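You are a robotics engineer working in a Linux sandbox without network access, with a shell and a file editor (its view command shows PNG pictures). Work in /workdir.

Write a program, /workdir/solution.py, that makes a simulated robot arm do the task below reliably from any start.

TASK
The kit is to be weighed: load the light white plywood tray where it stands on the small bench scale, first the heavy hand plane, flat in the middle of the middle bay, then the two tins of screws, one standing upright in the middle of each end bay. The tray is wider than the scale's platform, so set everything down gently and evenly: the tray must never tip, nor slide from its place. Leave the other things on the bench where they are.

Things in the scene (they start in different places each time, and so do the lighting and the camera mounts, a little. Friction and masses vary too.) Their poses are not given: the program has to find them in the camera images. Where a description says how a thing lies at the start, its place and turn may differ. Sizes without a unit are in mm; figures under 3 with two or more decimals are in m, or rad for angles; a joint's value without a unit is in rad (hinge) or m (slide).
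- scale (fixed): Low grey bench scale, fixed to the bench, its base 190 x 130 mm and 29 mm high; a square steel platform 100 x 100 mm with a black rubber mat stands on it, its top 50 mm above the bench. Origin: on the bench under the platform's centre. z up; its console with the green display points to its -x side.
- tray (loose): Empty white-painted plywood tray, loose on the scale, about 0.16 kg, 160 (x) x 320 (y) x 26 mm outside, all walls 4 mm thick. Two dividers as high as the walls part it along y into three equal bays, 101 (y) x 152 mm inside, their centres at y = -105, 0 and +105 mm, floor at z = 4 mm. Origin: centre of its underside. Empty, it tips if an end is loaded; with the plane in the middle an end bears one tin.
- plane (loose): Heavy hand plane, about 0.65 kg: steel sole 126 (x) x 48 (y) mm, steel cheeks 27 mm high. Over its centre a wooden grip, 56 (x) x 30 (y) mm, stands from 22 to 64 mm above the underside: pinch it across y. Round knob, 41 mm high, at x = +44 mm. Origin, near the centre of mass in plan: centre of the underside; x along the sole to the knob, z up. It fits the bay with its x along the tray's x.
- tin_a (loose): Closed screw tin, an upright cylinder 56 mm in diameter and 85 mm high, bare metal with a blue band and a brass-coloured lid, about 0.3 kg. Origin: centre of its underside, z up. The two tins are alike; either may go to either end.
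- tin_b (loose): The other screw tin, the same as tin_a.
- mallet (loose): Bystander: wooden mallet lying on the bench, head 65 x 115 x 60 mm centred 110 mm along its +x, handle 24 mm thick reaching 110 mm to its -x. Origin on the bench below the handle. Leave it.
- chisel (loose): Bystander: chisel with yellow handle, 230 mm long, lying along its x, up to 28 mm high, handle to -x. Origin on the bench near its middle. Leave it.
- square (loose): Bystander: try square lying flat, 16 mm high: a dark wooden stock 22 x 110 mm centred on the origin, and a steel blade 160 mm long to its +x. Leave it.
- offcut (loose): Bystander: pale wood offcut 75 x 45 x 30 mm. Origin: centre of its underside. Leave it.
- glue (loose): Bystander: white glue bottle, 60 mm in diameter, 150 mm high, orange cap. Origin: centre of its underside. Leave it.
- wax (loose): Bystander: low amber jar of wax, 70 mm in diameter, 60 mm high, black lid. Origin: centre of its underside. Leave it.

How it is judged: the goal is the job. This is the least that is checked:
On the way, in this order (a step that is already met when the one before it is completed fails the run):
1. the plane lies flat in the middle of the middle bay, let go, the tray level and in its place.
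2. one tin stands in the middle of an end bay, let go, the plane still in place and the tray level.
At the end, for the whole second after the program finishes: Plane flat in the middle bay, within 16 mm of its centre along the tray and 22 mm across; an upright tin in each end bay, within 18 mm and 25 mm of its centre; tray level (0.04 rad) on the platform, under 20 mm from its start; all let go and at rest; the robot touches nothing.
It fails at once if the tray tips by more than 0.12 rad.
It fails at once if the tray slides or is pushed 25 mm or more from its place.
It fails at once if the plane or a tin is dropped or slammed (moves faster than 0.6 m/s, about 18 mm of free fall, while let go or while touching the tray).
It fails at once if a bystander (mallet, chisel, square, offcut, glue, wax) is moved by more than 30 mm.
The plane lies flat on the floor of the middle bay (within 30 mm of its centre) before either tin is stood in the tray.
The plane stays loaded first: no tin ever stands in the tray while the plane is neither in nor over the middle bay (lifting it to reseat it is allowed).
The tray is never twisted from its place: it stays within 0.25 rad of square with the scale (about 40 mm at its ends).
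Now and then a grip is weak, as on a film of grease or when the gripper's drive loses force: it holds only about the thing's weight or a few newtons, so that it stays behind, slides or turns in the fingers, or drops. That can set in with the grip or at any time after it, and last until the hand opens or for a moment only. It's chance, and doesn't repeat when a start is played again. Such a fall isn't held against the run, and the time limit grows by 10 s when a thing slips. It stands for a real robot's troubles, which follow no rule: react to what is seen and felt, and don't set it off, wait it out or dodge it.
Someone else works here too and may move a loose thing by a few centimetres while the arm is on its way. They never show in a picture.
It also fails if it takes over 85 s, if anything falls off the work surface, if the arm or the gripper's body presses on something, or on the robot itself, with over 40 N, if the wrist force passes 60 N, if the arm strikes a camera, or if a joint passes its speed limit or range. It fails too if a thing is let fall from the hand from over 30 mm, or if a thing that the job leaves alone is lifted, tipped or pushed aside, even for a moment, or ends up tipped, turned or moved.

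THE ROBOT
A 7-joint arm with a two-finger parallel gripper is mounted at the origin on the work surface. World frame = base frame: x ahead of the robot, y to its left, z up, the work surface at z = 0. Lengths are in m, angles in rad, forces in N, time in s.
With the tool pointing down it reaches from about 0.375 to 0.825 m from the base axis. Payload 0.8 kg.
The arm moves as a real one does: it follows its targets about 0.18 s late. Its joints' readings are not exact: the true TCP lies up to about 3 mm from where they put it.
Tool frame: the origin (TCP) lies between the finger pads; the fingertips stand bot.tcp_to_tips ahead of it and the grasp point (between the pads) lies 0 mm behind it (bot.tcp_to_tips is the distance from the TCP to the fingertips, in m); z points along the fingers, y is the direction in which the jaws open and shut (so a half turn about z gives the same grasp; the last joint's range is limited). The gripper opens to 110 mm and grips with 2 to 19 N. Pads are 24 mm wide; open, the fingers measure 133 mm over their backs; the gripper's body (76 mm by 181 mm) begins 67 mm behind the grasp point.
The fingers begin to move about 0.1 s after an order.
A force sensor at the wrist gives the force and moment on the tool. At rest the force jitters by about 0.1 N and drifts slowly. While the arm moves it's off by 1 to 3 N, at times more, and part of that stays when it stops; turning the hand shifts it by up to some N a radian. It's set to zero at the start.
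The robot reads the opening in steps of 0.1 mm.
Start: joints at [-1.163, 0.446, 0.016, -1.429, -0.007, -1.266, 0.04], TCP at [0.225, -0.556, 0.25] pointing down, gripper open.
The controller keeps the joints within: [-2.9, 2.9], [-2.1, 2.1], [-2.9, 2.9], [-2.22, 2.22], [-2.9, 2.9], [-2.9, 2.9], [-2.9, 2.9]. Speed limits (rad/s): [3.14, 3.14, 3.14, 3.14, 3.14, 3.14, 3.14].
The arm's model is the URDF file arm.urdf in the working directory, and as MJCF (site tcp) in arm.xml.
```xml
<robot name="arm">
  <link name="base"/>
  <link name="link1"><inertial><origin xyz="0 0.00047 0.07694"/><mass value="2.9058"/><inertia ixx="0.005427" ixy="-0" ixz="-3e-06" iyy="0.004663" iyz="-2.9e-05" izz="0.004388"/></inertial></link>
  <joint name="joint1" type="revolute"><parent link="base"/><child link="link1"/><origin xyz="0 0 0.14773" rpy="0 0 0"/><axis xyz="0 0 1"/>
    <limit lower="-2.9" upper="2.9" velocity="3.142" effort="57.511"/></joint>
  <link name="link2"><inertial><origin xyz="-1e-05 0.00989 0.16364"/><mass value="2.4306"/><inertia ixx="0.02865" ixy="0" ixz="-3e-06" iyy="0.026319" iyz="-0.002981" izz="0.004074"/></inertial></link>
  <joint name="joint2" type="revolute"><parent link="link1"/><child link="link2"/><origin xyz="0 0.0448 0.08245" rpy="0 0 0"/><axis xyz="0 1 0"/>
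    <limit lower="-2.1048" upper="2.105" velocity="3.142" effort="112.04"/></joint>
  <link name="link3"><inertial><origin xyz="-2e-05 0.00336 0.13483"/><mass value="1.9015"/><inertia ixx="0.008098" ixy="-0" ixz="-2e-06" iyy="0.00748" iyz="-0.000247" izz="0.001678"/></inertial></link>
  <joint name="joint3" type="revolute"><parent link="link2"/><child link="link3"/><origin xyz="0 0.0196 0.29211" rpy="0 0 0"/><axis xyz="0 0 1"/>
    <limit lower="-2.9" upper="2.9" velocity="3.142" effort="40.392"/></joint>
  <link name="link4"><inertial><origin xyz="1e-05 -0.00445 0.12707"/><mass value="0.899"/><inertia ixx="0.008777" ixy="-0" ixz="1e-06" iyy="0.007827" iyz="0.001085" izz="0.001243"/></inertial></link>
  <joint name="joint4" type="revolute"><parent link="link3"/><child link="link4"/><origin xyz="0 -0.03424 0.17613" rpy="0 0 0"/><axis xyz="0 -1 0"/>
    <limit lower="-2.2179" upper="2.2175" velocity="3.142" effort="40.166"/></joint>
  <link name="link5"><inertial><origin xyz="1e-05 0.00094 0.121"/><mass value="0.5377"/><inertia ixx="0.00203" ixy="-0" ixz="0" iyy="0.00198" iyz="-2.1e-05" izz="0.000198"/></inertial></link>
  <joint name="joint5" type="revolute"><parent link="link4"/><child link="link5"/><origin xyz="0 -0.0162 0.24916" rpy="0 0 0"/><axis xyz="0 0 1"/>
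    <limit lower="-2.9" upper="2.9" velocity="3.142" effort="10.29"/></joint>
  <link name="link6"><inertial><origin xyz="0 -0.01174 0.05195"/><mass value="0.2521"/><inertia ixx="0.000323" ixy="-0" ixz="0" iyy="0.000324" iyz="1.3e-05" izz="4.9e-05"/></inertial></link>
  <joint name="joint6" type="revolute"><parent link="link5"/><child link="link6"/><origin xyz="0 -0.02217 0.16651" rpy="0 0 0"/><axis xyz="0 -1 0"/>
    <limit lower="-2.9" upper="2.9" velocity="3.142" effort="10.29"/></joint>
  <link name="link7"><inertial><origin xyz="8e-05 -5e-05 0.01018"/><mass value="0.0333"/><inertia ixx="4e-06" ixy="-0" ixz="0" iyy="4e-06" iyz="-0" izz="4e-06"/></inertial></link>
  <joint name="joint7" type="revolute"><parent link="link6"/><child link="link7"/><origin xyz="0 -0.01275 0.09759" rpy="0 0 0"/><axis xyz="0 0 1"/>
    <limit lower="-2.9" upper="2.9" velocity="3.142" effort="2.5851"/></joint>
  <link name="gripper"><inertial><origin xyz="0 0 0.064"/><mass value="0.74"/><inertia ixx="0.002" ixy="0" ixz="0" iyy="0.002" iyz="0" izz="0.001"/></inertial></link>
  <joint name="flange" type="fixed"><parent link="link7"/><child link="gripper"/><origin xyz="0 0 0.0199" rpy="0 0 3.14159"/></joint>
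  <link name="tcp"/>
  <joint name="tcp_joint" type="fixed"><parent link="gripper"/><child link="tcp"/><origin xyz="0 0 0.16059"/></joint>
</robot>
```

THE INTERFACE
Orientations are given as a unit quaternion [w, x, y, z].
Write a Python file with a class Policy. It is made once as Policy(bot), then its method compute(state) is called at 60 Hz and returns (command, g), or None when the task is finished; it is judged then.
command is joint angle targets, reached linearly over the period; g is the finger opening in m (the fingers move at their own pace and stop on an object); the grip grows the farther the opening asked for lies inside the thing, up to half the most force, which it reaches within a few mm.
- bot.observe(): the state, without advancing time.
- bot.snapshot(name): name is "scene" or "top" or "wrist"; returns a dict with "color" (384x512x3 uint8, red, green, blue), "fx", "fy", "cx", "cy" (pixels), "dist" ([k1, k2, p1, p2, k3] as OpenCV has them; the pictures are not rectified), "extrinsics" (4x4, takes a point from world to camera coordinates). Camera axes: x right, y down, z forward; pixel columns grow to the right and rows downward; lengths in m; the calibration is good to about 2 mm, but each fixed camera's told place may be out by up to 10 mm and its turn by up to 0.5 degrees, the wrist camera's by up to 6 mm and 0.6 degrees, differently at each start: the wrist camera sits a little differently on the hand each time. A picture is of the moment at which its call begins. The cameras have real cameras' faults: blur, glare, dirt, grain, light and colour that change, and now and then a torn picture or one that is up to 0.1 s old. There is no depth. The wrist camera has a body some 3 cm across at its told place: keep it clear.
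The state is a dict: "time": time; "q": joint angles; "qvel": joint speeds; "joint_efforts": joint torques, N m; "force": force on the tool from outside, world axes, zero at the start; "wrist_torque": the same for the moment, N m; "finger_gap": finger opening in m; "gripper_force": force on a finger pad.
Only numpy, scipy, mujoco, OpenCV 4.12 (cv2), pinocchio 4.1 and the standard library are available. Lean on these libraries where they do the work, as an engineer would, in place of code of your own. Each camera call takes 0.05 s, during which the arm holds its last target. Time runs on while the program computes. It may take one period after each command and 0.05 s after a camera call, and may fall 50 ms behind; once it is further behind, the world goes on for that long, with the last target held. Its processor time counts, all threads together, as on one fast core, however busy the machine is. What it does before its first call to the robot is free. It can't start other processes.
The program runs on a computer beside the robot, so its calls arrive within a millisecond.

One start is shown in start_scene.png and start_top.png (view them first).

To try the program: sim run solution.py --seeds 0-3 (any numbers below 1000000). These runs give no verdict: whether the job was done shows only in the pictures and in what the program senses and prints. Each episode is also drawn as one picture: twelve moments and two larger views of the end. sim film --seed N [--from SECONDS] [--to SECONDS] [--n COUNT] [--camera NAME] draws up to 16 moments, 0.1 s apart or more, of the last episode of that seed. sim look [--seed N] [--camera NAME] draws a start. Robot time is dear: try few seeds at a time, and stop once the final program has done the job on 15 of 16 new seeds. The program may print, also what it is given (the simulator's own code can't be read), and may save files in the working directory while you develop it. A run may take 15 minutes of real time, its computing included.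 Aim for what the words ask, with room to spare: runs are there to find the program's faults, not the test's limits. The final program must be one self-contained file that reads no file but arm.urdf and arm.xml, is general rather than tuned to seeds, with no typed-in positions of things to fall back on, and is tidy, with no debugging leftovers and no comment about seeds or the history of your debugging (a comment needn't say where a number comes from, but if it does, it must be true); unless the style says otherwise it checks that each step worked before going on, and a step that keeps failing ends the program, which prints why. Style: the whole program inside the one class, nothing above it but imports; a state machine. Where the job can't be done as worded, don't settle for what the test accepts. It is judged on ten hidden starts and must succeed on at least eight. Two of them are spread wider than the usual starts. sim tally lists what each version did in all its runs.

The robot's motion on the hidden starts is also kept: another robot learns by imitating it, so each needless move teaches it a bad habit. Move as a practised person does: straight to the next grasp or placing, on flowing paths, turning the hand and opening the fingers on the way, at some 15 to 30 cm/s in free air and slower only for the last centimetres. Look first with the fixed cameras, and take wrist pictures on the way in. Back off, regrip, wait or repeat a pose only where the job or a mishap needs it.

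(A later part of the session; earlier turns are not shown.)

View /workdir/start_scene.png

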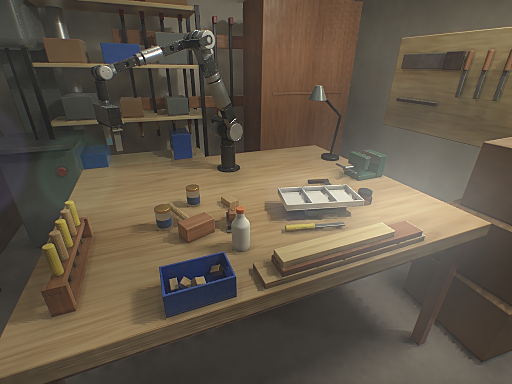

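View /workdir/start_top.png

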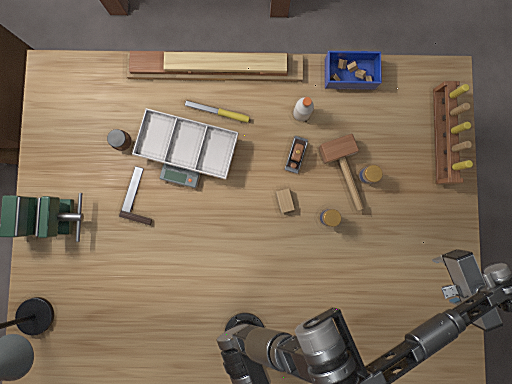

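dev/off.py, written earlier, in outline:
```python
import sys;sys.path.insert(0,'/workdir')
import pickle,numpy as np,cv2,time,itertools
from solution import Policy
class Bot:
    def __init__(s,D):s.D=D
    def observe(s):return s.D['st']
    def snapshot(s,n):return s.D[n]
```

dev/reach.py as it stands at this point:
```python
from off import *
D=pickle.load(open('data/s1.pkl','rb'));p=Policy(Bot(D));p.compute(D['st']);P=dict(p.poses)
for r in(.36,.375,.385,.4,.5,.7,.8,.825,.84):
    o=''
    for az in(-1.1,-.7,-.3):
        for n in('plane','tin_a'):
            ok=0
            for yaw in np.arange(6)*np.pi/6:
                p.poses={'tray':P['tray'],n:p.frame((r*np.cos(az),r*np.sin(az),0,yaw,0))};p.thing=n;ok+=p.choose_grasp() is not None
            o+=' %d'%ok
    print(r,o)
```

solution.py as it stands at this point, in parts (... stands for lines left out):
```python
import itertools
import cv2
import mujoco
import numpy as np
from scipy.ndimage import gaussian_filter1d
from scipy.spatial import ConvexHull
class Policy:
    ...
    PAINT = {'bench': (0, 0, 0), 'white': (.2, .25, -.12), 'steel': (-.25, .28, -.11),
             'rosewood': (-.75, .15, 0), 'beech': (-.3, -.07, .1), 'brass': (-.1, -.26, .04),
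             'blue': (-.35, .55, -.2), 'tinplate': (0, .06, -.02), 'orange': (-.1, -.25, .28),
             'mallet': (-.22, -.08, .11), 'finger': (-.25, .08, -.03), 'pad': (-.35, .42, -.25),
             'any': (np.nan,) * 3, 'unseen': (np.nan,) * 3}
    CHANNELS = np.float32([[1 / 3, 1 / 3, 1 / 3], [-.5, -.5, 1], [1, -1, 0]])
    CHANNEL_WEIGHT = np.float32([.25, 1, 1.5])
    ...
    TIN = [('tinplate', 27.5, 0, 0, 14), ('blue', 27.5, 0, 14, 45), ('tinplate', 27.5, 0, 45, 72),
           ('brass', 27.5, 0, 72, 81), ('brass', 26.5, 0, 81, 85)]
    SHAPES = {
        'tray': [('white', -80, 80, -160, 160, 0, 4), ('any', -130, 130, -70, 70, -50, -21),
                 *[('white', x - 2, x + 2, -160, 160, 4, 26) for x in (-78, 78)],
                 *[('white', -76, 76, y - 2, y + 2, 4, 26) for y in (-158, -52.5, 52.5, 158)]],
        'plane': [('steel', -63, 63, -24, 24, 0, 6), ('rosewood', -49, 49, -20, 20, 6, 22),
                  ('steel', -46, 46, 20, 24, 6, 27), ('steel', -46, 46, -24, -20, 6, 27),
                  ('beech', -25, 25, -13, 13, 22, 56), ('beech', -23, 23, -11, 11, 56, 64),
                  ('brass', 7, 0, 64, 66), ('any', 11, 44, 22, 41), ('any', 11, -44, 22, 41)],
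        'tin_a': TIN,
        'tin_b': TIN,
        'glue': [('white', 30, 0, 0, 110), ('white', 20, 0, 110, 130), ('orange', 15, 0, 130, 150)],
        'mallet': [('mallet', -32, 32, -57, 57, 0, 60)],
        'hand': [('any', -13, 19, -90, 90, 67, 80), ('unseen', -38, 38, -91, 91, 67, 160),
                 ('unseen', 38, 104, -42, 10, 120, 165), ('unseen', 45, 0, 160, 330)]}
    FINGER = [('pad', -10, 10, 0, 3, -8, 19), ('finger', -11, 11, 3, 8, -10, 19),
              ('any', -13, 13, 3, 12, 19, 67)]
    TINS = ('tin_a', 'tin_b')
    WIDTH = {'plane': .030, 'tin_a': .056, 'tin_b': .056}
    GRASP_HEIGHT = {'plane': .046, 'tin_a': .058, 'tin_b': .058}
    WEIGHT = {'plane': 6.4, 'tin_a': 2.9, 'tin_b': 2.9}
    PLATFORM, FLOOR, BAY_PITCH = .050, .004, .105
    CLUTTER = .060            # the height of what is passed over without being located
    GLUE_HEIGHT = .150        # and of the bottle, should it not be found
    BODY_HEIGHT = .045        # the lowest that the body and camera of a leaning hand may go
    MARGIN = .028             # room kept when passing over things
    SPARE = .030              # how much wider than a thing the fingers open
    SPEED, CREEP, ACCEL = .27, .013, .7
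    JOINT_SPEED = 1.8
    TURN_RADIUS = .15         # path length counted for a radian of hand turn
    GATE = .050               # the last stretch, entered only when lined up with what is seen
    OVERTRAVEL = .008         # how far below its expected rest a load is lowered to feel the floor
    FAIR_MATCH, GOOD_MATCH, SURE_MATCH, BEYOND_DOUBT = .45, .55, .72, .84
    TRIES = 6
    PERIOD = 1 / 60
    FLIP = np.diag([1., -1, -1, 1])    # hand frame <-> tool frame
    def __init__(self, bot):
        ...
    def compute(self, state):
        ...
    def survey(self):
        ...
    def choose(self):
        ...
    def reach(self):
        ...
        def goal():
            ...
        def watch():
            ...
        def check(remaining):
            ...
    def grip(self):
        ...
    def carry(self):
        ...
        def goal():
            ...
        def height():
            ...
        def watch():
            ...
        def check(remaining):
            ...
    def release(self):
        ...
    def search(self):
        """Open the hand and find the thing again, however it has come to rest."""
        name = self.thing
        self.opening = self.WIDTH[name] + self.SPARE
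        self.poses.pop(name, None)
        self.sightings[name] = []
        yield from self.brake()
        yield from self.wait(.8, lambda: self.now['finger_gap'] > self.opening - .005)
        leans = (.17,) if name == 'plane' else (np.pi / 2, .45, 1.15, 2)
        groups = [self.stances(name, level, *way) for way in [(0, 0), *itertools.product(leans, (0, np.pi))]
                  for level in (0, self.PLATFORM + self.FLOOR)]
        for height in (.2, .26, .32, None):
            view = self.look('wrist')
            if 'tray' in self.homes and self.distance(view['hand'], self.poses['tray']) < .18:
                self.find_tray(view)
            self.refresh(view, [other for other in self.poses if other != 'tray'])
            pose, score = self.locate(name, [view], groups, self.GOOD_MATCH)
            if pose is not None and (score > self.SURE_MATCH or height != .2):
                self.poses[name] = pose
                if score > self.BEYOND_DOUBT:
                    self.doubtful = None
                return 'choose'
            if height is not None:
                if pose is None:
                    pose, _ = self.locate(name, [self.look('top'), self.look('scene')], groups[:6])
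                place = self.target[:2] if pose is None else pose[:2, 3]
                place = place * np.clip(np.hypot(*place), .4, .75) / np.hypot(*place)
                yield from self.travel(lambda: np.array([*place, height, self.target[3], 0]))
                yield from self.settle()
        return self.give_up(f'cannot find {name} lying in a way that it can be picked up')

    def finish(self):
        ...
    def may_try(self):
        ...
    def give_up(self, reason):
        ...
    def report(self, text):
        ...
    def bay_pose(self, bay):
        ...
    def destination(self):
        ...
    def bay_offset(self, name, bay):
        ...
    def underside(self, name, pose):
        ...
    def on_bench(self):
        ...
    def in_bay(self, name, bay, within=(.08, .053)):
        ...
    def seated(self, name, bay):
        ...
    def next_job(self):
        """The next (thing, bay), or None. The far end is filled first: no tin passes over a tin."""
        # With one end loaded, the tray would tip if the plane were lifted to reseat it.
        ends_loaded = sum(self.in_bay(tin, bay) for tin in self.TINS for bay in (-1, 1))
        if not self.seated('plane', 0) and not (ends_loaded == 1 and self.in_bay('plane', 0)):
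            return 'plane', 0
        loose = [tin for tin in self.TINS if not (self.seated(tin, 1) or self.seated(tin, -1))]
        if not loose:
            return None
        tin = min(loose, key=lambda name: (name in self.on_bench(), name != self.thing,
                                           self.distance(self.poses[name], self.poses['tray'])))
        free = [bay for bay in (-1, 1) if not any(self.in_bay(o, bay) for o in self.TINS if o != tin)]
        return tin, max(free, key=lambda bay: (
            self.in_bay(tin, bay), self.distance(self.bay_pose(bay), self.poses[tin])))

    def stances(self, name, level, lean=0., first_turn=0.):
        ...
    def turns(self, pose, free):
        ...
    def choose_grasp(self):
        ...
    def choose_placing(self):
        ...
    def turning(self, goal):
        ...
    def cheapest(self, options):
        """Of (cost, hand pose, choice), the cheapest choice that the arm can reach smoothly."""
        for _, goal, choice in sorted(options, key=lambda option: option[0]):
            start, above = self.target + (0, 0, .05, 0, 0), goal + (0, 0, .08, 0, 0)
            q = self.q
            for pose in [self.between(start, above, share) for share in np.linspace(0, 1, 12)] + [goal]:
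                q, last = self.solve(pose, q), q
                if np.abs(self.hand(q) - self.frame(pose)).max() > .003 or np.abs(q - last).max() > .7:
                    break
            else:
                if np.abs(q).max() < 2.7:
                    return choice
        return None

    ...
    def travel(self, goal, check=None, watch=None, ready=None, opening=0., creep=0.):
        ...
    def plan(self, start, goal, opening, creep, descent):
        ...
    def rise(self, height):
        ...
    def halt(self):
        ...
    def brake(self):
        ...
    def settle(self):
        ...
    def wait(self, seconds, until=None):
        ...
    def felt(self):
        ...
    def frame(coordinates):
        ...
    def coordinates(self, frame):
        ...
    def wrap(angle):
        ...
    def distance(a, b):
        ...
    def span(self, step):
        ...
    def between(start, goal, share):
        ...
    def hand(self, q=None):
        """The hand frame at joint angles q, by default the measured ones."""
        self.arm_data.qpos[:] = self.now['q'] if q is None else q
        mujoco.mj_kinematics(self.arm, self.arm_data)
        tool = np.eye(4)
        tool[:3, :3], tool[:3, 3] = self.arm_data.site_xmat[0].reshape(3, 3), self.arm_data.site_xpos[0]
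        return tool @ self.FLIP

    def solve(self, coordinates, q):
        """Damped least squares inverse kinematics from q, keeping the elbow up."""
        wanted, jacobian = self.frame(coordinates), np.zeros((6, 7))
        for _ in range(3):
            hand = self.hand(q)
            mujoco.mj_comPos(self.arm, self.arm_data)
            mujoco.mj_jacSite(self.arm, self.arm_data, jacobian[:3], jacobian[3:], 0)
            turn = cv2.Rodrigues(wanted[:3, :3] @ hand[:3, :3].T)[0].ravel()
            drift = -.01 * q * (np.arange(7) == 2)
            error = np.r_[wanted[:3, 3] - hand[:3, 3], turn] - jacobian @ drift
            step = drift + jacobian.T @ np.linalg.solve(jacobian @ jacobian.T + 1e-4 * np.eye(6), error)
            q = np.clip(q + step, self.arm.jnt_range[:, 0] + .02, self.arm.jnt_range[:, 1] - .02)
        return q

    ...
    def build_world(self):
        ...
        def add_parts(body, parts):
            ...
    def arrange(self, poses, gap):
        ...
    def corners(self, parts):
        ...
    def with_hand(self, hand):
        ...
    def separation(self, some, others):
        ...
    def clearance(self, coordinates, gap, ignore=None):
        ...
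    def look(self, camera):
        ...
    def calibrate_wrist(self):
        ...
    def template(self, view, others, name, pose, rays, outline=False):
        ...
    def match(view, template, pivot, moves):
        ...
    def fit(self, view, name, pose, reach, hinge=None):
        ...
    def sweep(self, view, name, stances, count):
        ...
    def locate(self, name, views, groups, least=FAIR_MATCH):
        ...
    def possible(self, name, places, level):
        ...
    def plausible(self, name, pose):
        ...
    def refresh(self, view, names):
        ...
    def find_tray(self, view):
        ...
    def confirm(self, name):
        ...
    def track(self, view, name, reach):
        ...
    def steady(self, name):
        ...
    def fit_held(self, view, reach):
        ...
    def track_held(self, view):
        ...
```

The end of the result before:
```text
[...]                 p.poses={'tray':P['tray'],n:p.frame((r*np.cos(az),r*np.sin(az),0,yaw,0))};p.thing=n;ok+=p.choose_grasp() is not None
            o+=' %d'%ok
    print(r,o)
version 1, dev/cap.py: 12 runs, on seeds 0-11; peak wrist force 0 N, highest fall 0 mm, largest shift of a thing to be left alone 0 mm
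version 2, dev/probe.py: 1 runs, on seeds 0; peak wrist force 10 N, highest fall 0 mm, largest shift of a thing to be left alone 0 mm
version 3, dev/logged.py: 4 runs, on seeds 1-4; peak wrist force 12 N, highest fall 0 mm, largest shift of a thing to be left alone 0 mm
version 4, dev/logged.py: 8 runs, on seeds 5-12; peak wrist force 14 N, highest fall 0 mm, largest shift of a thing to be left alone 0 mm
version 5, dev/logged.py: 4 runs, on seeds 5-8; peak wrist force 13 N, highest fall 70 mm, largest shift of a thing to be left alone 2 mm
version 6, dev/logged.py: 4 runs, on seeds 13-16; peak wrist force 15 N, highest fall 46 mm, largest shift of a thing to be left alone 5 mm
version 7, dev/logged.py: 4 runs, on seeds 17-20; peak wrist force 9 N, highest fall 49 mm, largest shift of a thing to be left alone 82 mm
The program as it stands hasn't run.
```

```bash
cd /workdir && export OMP_NUM_THREADS=1 && cat > dev/reach2.py <<'E'
from off import *
D=pickle.load(open('data/s1.pkl','rb'));p=Policy(Bot(D));p.compute(D['st']);P=dict(p.poses)
print(P['tray'][:3,3])
for r in(.375,.4,.42):
  for az in(-1.1,-.7,-.3):
    for yaw in np.arange(3)*np.pi/3:
      p.poses={'tray':P['tray'],'plane':p.frame((r*np.cos(az),r*np.sin(az),0,yaw,0))};p.thing='plane'
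      o=[]
      for turn in (0,np.pi):
        goal=p.coordinates(p.poses['plane']@p.frame((0,0,.046,turn,0)))
        room=p.clearance(goal,.06,ignore='plane')
        start, above = p.target + (0, 0, .05, 0, 0), goal + (0, 0, .08, 0, 0);q=p.q;why='ok'
        for i,pose in enumerate([p.between(start, above, s) for s in np.linspace(0, 1, 12)] + [goal]):
          q,last=p.solve(pose,q),q
          e=np.abs(p.hand(q) - p.frame(pose)).max()
          if e>.003: why=f'err{e:.3f}@{i} q4={q[3]:.2f} q7={q[6]:.2f}';break
        o.append(f'room{room:.3f} {why}')
      print(r,az,round(yaw,2),o)
E
PYTHONPATH=dev python dev/reach2.py
```

```text
Traceback (most recent call last):
  File "/workdir/dev/reach2.py", line 1, in <module>
    from off import *
  File "/workdir/dev/off.py", line 2, in <module>
    import pickle,numpy as np,cv2,time,itertools
ModuleNotFoundError: No module named 'cv2'
```

```bash
cd /workdir && export OMP_NUM_THREADS=1 && python dev/reach2.py
```

```text
[0.487 0.257 0.05 ]
0.375 -1.1 0.0 ['room0.028 err0.056@12 q4=-2.20 q7=-0.99', 'room0.028 ok']
0.375 -1.1 1.05 ['room0.028 err0.013@11 q4=-2.20 q7=-2.04', 'room0.028 err0.017@12 q4=-2.20 q7=0.96']
0.375 -1.1 2.09 ['room0.028 err0.070@11 q4=-2.09 q7=2.88', 'room0.028 err0.043@12 q4=-2.20 q7=-0.01']
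0.375 -0.7 0.0 ['room0.028 err0.010@11 q4=-2.20 q7=-0.60', 'room0.028 err0.012@12 q4=-2.20 q7=2.39']
0.375 -0.7 1.05 ['room0.028 err0.030@11 q4=-2.20 q7=-1.63', 'room0.028 err0.039@12 q4=-2.20 q7=1.43']
0.375 -0.7 2.09 ['room0.028 err0.158@10 q4=-2.06 q7=2.88', 'room0.028 err0.057@12 q4=-2.20 q7=0.45']
0.375 -0.3 0.0 ['room0.028 err0.031@11 q4=-2.20 q7=-0.18', 'room0.028 err0.016@11 q4=-2.18 q7=2.88']
0.375 -0.3 1.05 ['room0.028 err0.013@10 q4=-2.20 q7=-1.14', 'room0.028 err0.066@12 q4=-2.20 q7=1.91']
0.375 -0.3 2.09 ['room0.028 err0.232@9 q4=-2.08 q7=2.88', 'room0.028 err0.016@11 q4=-2.20 q7=0.85']
0.4 -1.1 0.0 ['room0.028 err0.006@12 q4=-2.20 q7=-0.98', 'room0.028 ok']
0.4 -1.1 1.05 ['room0.028 err0.025@12 q4=-2.20 q7=-1.96', 'room0.028 ok']
0.4 -1.1 2.09 ['room0.028 err0.043@11 q4=-2.03 q7=2.88', 'room0.028 ok']
0.4 -0.7 0.0 ['room0.028 err0.019@12 q4=-2.20 q7=-0.53', 'room0.028 ok']
0.4 -0.7 1.05 ['room0.028 err0.045@12 q4=-2.20 q7=-1.51', 'room0.028 ok']
0.4 -0.7 2.09 ['room0.028 err0.135@10 q4=-2.00 q7=2.88', 'room0.028 ok']
0.4 -0.3 0.0 ['room0.028 err0.043@12 q4=-2.20 q7=-0.07', 'room0.028 err0.003@11 q4=-2.11 q7=2.88']
0.4 -0.3 1.05 ['room0.028 err0.060@12 q4=-2.20 q7=-1.06', 'room0.028 err0.003@12 q4=-2.20 q7=1.90']
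0.4 -0.3 2.09 ['room0.028 err0.222@9 q4=-2.03 q7=2.88', 'room0.028 err0.024@12 q4=-2.20 q7=0.92']
0.42 -1.1 0.0 ['room0.028 ok', 'room0.028 ok']
0.42 -1.1 1.05 ['room0.028 ok', 'room0.028 ok']
0.42 -1.1 2.09 ['room0.028 err0.026@11 q4=-1.98 q7=2.88', 'room0.028 ok']
0.42 -0.7 0.0 ['room0.028 ok', 'room0.028 ok']
0.42 -0.7 1.05 ['room0.028 ok', 'room0.028 ok']
0.42 -0.7 2.09 ['room0.028 err0.120@10 q4=-1.95 q7=2.88', 'room0.028 ok']
0.42 -0.3 0.0 ['room0.028 ok', 'room0.028 ok']
0.42 -0.3 1.05 ['room0.028 err0.014@12 q4=-2.20 q7=-1.05', 'room0.028 ok']
0.42 -0.3 2.09 ['room0.028 err0.212@9 q4=-1.99 q7=2.88', 'room0.028 ok']
```

```bash
cd /workdir && export OMP_NUM_THREADS=1 && cp solution.py dev/solution_v8.py && cat > dev/reach3.py <<'E'
from off import *
import mujoco
D=pickle.load(open('data/s1.pkl','rb'));p=Policy(Bot(D));p.compute(D['st'])
def solve(self,c,q,sw):
    wanted, jacobian = self.frame(c), np.zeros((6, 7))
    for _ in range(400):
        hand = self.hand(q)
        mujoco.mj_comPos(self.arm, self.arm_data)
        mujoco.mj_jacSite(self.arm, self.arm_data, jacobian[:3], jacobian[3:], 0)
        turn = cv2.Rodrigues(wanted[:3, :3] @ hand[:3, :3].T)[0].ravel()
        drift = -.1 * (q-sw) * (np.arange(7) == 2)
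        error = np.r_[wanted[:3, 3] - hand[:3, 3], turn] - jacobian @ drift
        q = q+drift + jacobian.T @ np.linalg.solve(jacobian @ jacobian.T + 1e-4 * np.eye(6), error)
    return q
for r in (.375,.39,.41,.43):
  for sw in (-.8,-.4,0,.4,.8):
    c=np.array([r*np.cos(-1),r*np.sin(-1),.046,p.target[3],0]);print(r,sw,solve(p,c,p.q,sw).round(2))
E
python dev/reach3.py
python - <<'E'
import pickle,glob,numpy as np,sys
sys.path.insert(0,'dev')
from off import *
for s in range(12):
    D=pickle.load(open(f'data/s{s}.pkl','rb'));p=Policy(Bot(D));p.compute(D['st'])
    print(s,{n:(round(np.hypot(*p.poses[n][:2,3]),2),round(np.arctan2(p.poses[n][1,3],p.poses[n][0,3]),2)) for n in('plane','tin_a','tin_b','tray')})
E
```

```text
0.375 -0.8 [-0.31  0.6  -0.8  -2.1   0.66 -0.71 -0.36]
0.375 -0.4 [-0.6   0.42 -0.4  -2.17  0.28 -0.6  -0.02]
0.375 0 [-0.94  0.33 -0.   -2.25  0.   -0.57  0.24]
0.375 0.4 [-1.29  0.29  0.4  -2.32 -0.2  -0.57  0.45]
0.375 0.8 [-1.62  0.29  0.8  -2.38 -0.37 -0.59  0.66]
0.39 -0.8 [-0.32  0.62 -0.8  -2.06  0.67 -0.74 -0.36]
0.39 -0.4 [-0.61  0.44 -0.4  -2.13  0.29 -0.62 -0.03]
0.39 0 [-0.95  0.35 -0.   -2.21  0.   -0.59  0.24]
0.39 0.4 [-1.29  0.31  0.4  -2.28 -0.22 -0.59  0.46]
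0.39 0.8 [-1.62  0.31  0.8  -2.35 -0.4  -0.61  0.67]
0.41 -0.8 [-0.34  0.65 -0.8  -2.01  0.68 -0.76 -0.36]
0.41 -0.4 [-0.62  0.47 -0.4  -2.08  0.3  -0.64 -0.03]
0.41 0 [-0.95  0.38 -0.   -2.16  0.   -0.61  0.24]
0.41 0.4 [-1.29  0.34  0.4  -2.23 -0.23 -0.61  0.47]
0.41 0.8 [-1.62  0.35  0.8  -2.3  -0.42 -0.64  0.69]
0.43 -0.8 [-0.35  0.68 -0.8  -1.96  0.69 -0.79 -0.37]
0.43 -0.4 [-0.63  0.5  -0.4  -2.03  0.31 -0.67 -0.04]
0.43 0 [-0.95  0.41 -0.   -2.11  0.   -0.63  0.24]
0.43 0.4 [-1.29  0.37  0.4  -2.18 -0.24 -0.63  0.47]
0.43 0.8 [-1.61  0.39  0.8  -2.25 -0.45 -0.67  0.7 ]
0 {'plane': (np.float64(0.57), np.float64(-0.35)), 'tin_a': (np.float64(0.55), np.float64(-0.79)), 'tin_b': (np.float64(0.7), np.float64(-0.68)), 'tray': (np.float64(0.57), np.float64(0.35))}
1 {'plane': (np.float64(0.58), np.float64(-0.42)), 'tin_a': (np.float64(0.6), np.float64(-0.16)), 'tin_b': (np.float64(0.67), np.float64(-0.65)), 'tray': (np.float64(0.55), np.float64(0.49))}
2 {'plane': (np.float64(0.66), np.float64(-0.63)), 'tin_a': (np.float64(0.68), np.float64(-0.26)), 'tin_b': (np.float64(0.47), np.float64(-0.73)), 'tray': (np.float64(0.47), np.float64(0.1))}
3 {'plane': (np.float64(0.57), np.float64(-0.83)), 'tin_a': (np.float64(0.61), np.float64(-0.62)), 'tin_b': (np.float64(0.65), np.float64(-0.27)), 'tray': (np.float64(0.51), np.float64(0.45))}
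4 {'plane': (np.float64(0.59), np.float64(-0.33)), 'tin_a': (np.float64(0.69), np.float64(-0.2)), 'tin_b': (np.float64(0.55), np.float64(-0.68)), 'tray': (np.float64(0.52), np.float64(0.29))}
5 {'plane': (np.float64(0.42), np.float64(-0.55)), 'tin_a': (np.float64(0.54), np.float64(-0.41)), 'tin_b': (np.float64(0.71), np.float64(-0.48)), 'tray': (np.float64(0.65), np.float64(0.28))}
6 {'plane': (np.float64(0.57), np.float64(-0.4)), 'tin_a': (np.float64(0.53), np.float64(-0.72)), 'tin_b': (np.float64(0.54), np.float64(-0.16)), 'tray': (np.float64(0.63), np.float64(0.41))}
7 {'plane': (np.float64(0.45), np.float64(-0.57)), 'tin_a': (np.float64(0.69), np.float64(-0.42)), 'tin_b': (np.float64(0.53), np.float64(-0.12)), 'tray': (np.float64(0.63), np.float64(0.26))}
8 {'plane': (np.float64(0.44), np.float64(-0.73)), 'tin_a': (np.float64(0.71), np.float64(-0.49)), 'tin_b': (np.float64(0.53), np.float64(-0.48)), 'tray': (np.float64(0.56), np.float64(0.33))}
9 {'plane': (np.float64(0.52), np.float64(-0.5)), 'tin_a': (np.float64(0.46), np.float64(-0.82)), 'tin_b': (np.float64(0.72), np.float64(-0.39)), 'tray': (np.float64(0.7), np.float64(0.28))}
10 {'plane': (np.float64(0.48), np.float64(-0.48)), 'tin_a': (np.float64(0.46), np.float64(-0.22)), 'tin_b': (np.float64(0.69), np.float64(-0.55)), 'tray': (np.float64(0.62), np.float64(0.37))}
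11 {'plane': (np.float64(0.61), np.float64(-0.49)), 'tin_a': (np.float64(0.67), np.float64(-0.73)), 'tin_b': (np.float64(0.52), np.float64(-0.73)), 'tray': (np.float64(0.6), np.float64(0.29))}
```

```bash
cd /workdir && export OMP_NUM_THREADS=1 && python - <<'E'
s=open('solution.py').read()
s=s.replace('''    def solve(self, coordinates, q):
        """Damped least squares inverse kinematics from q, keeping the elbow up."""
        wanted, jacobian = self.frame(coordinates), np.zeros((6, 7))
        for _ in range(3):
''','''    def solve(self, coordinates, q, rounds=3):
        """Damped least squares inverse kinematics from q.

        The elbow is kept up, but swings aside near the base, where it would otherwise meet its stop.
        """
        wanted, jacobian = self.frame(coordinates), np.zeros((6, 7))
        for _ in range(rounds):
''')
s=s.replace('''            drift = -.01 * q * (np.arange(7) == 2)
''','''            swing = 8 * min(0, q[3] + 2.1)
            drift = .01 * (swing - q) * (np.arange(7) == 2)
''')
s=s.replace('''            for pose in [self.between(start, above, share) for share in np.linspace(0, 1, 12)] + [goal]:
                q, last = self.solve(pose, q), q
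''','''            across = [self.between(start, above, share) for share in np.linspace(0, 1, 10)]
            for pose in [*across, *np.linspace(above, goal, 4)[1:]]:
                q, last = self.solve(pose, q, rounds=10), q
''')
s=s.replace('''        for height in (.2, .26, .32, None):
''','''        for attempt, height in enumerate((.2, .26, .32, None)):
''').replace("(score > self.SURE_MATCH or height != .2)","(score > self.SURE_MATCH or attempt > 0)")
s=s.replace("The far end is filled first: no tin passes over a tin.","The far end is filled first, while the way to it is clear.")
open('solution.py','w').write(s)
E
time python dev/reach.py
cat > dev/reach4.py <<'E'
from off import *
D=pickle.load(open('data/s1.pkl','rb'))
for r,az,yaw in[(.375,-.3,0),(.375,-.7,1),(.375,-1.1,2),(.39,-.3,1),(.42,-.5,0),(.6,-.5,2)]:
    p=Policy(Bot(D));p.compute(D['st']);P=dict(p.poses)
    p.poses={'tray':P['tray'],'glue':P['glue'],'plane':p.frame((r*np.cos(az),r*np.sin(az),0,yaw,0))};p.thing='plane'
    t=time.process_time();c=p.choose_grasp();t=time.process_time()-t
    if c is None: print(r,az,yaw,None);continue
    goal=p.coordinates(p.poses['plane']@c[0]);st=p.target.copy()
    L,sh,h,lim=p.plan(st,goal,.06,0,.07);d=0;v=0;q=p.q;Q=[q];e=0
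    while d<L[-1]:
        v=min(v+.7/60,np.interp(d,L,lim));d+=v/60
        x=p.between(st,goal,np.interp(d,L,sh));x[2]=np.interp(d,L,h);q=p.solve(x,q);Q.append(q);e=max(e,np.abs(p.hand(q)-p.frame(x)).max())
    Q=np.array(Q);print(r,az,yaw,'cpu %.3f'%t,'err %.4f'%e,'q4min %.2f'%Q[:,3].min(),'q3',Q[:,2].min().round(2),Q[:,2].max().round(2),'rate',(np.abs(np.diff(Q,axis=0)).max(0)*60).round(1))
E
python dev/reach4.py
```

```text
0.36  0 0 0 0 0 0
0.375  3 6 0 6 0 0
0.385  6 6 3 6 0 6
0.4  6 6 6 6 5 6
0.5  6 6 6 6 6 6
0.7  6 6 6 6 6 6
0.8  6 6 6 6 6 6
0.825  6 6 6 6 6 6
0.84  6 6 6 6 6 6
0.375 -0.3 0 None
0.375 -0.7 1 None
0.375 -1.1 2 None
0.39 -0.3 1 None
0.42 -0.5 0 cpu 0.039 err 0.0000 q4min -2.14 q3 0.0 0.17 rate [0.5 0.4 0.3 0.6 0.1 0.5 0.4]
0.6 -0.5 2 cpu 0.039 err 0.0000 q4min -1.65 q3 0.01 0.06 rate [0.4 0.3 0.  0.3 0.  0.4 0.4]

real	1m45.954s
user	1m40.398s
sys	0m0.380s
```

```bash
cd /workdir && export OMP_NUM_THREADS=1 && sed -i 's/swing = 8 \* min(0, q\[3\] + 2.1)/swing = 25 * min(0, q[3] + 2.1)/' solution.py && python dev/reach4.py && sed -i 's/for r in(.36,.375,.385,.4,.5,.7,.8,.825,.84)/for r in(.36,.375,.385,.4,.825)/' dev/reach.py && python dev/reach.py
```

```text
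0.375 -0.3 0 cpu 0.038 err 0.0000 q4min -2.16 q3 -0.55 0.13 rate [1.4 0.6 0.8 0.6 0.7 0.5 0.6]
0.375 -0.7 1 cpu 0.080 err 0.0000 q4min -2.16 q3 -0.54 0.02 rate [1.2 0.6 1.  0.7 0.7 0.6 1.2]
0.375 -1.1 2 cpu 0.037 err 0.0000 q4min -2.17 q3 -0.53 0.02 rate [1.1 0.6 1.2 0.8 0.8 0.6 0.7]
0.39 -0.3 1 cpu 0.042 err 0.0000 q4min -2.15 q3 -0.4 0.18 rate [1.1 0.5 0.7 0.6 0.5 0.5 0.7]
0.42 -0.5 0 cpu 0.044 err 0.0000 q4min -2.12 q3 -0.09 0.17 rate [0.5 0.4 0.6 0.6 0.2 0.5 0.4]
0.6 -0.5 2 cpu 0.038 err 0.0000 q4min -1.65 q3 0.01 0.06 rate [0.4 0.3 0.  0.3 0.  0.4 0.4]
0.36  4 6 1 6 0 0
0.375  6 6 6 6 6 6
0.385  6 6 6 6 6 6
0.4  6 6 6 6 6 6
0.825  6 6 6 6 6 6
```

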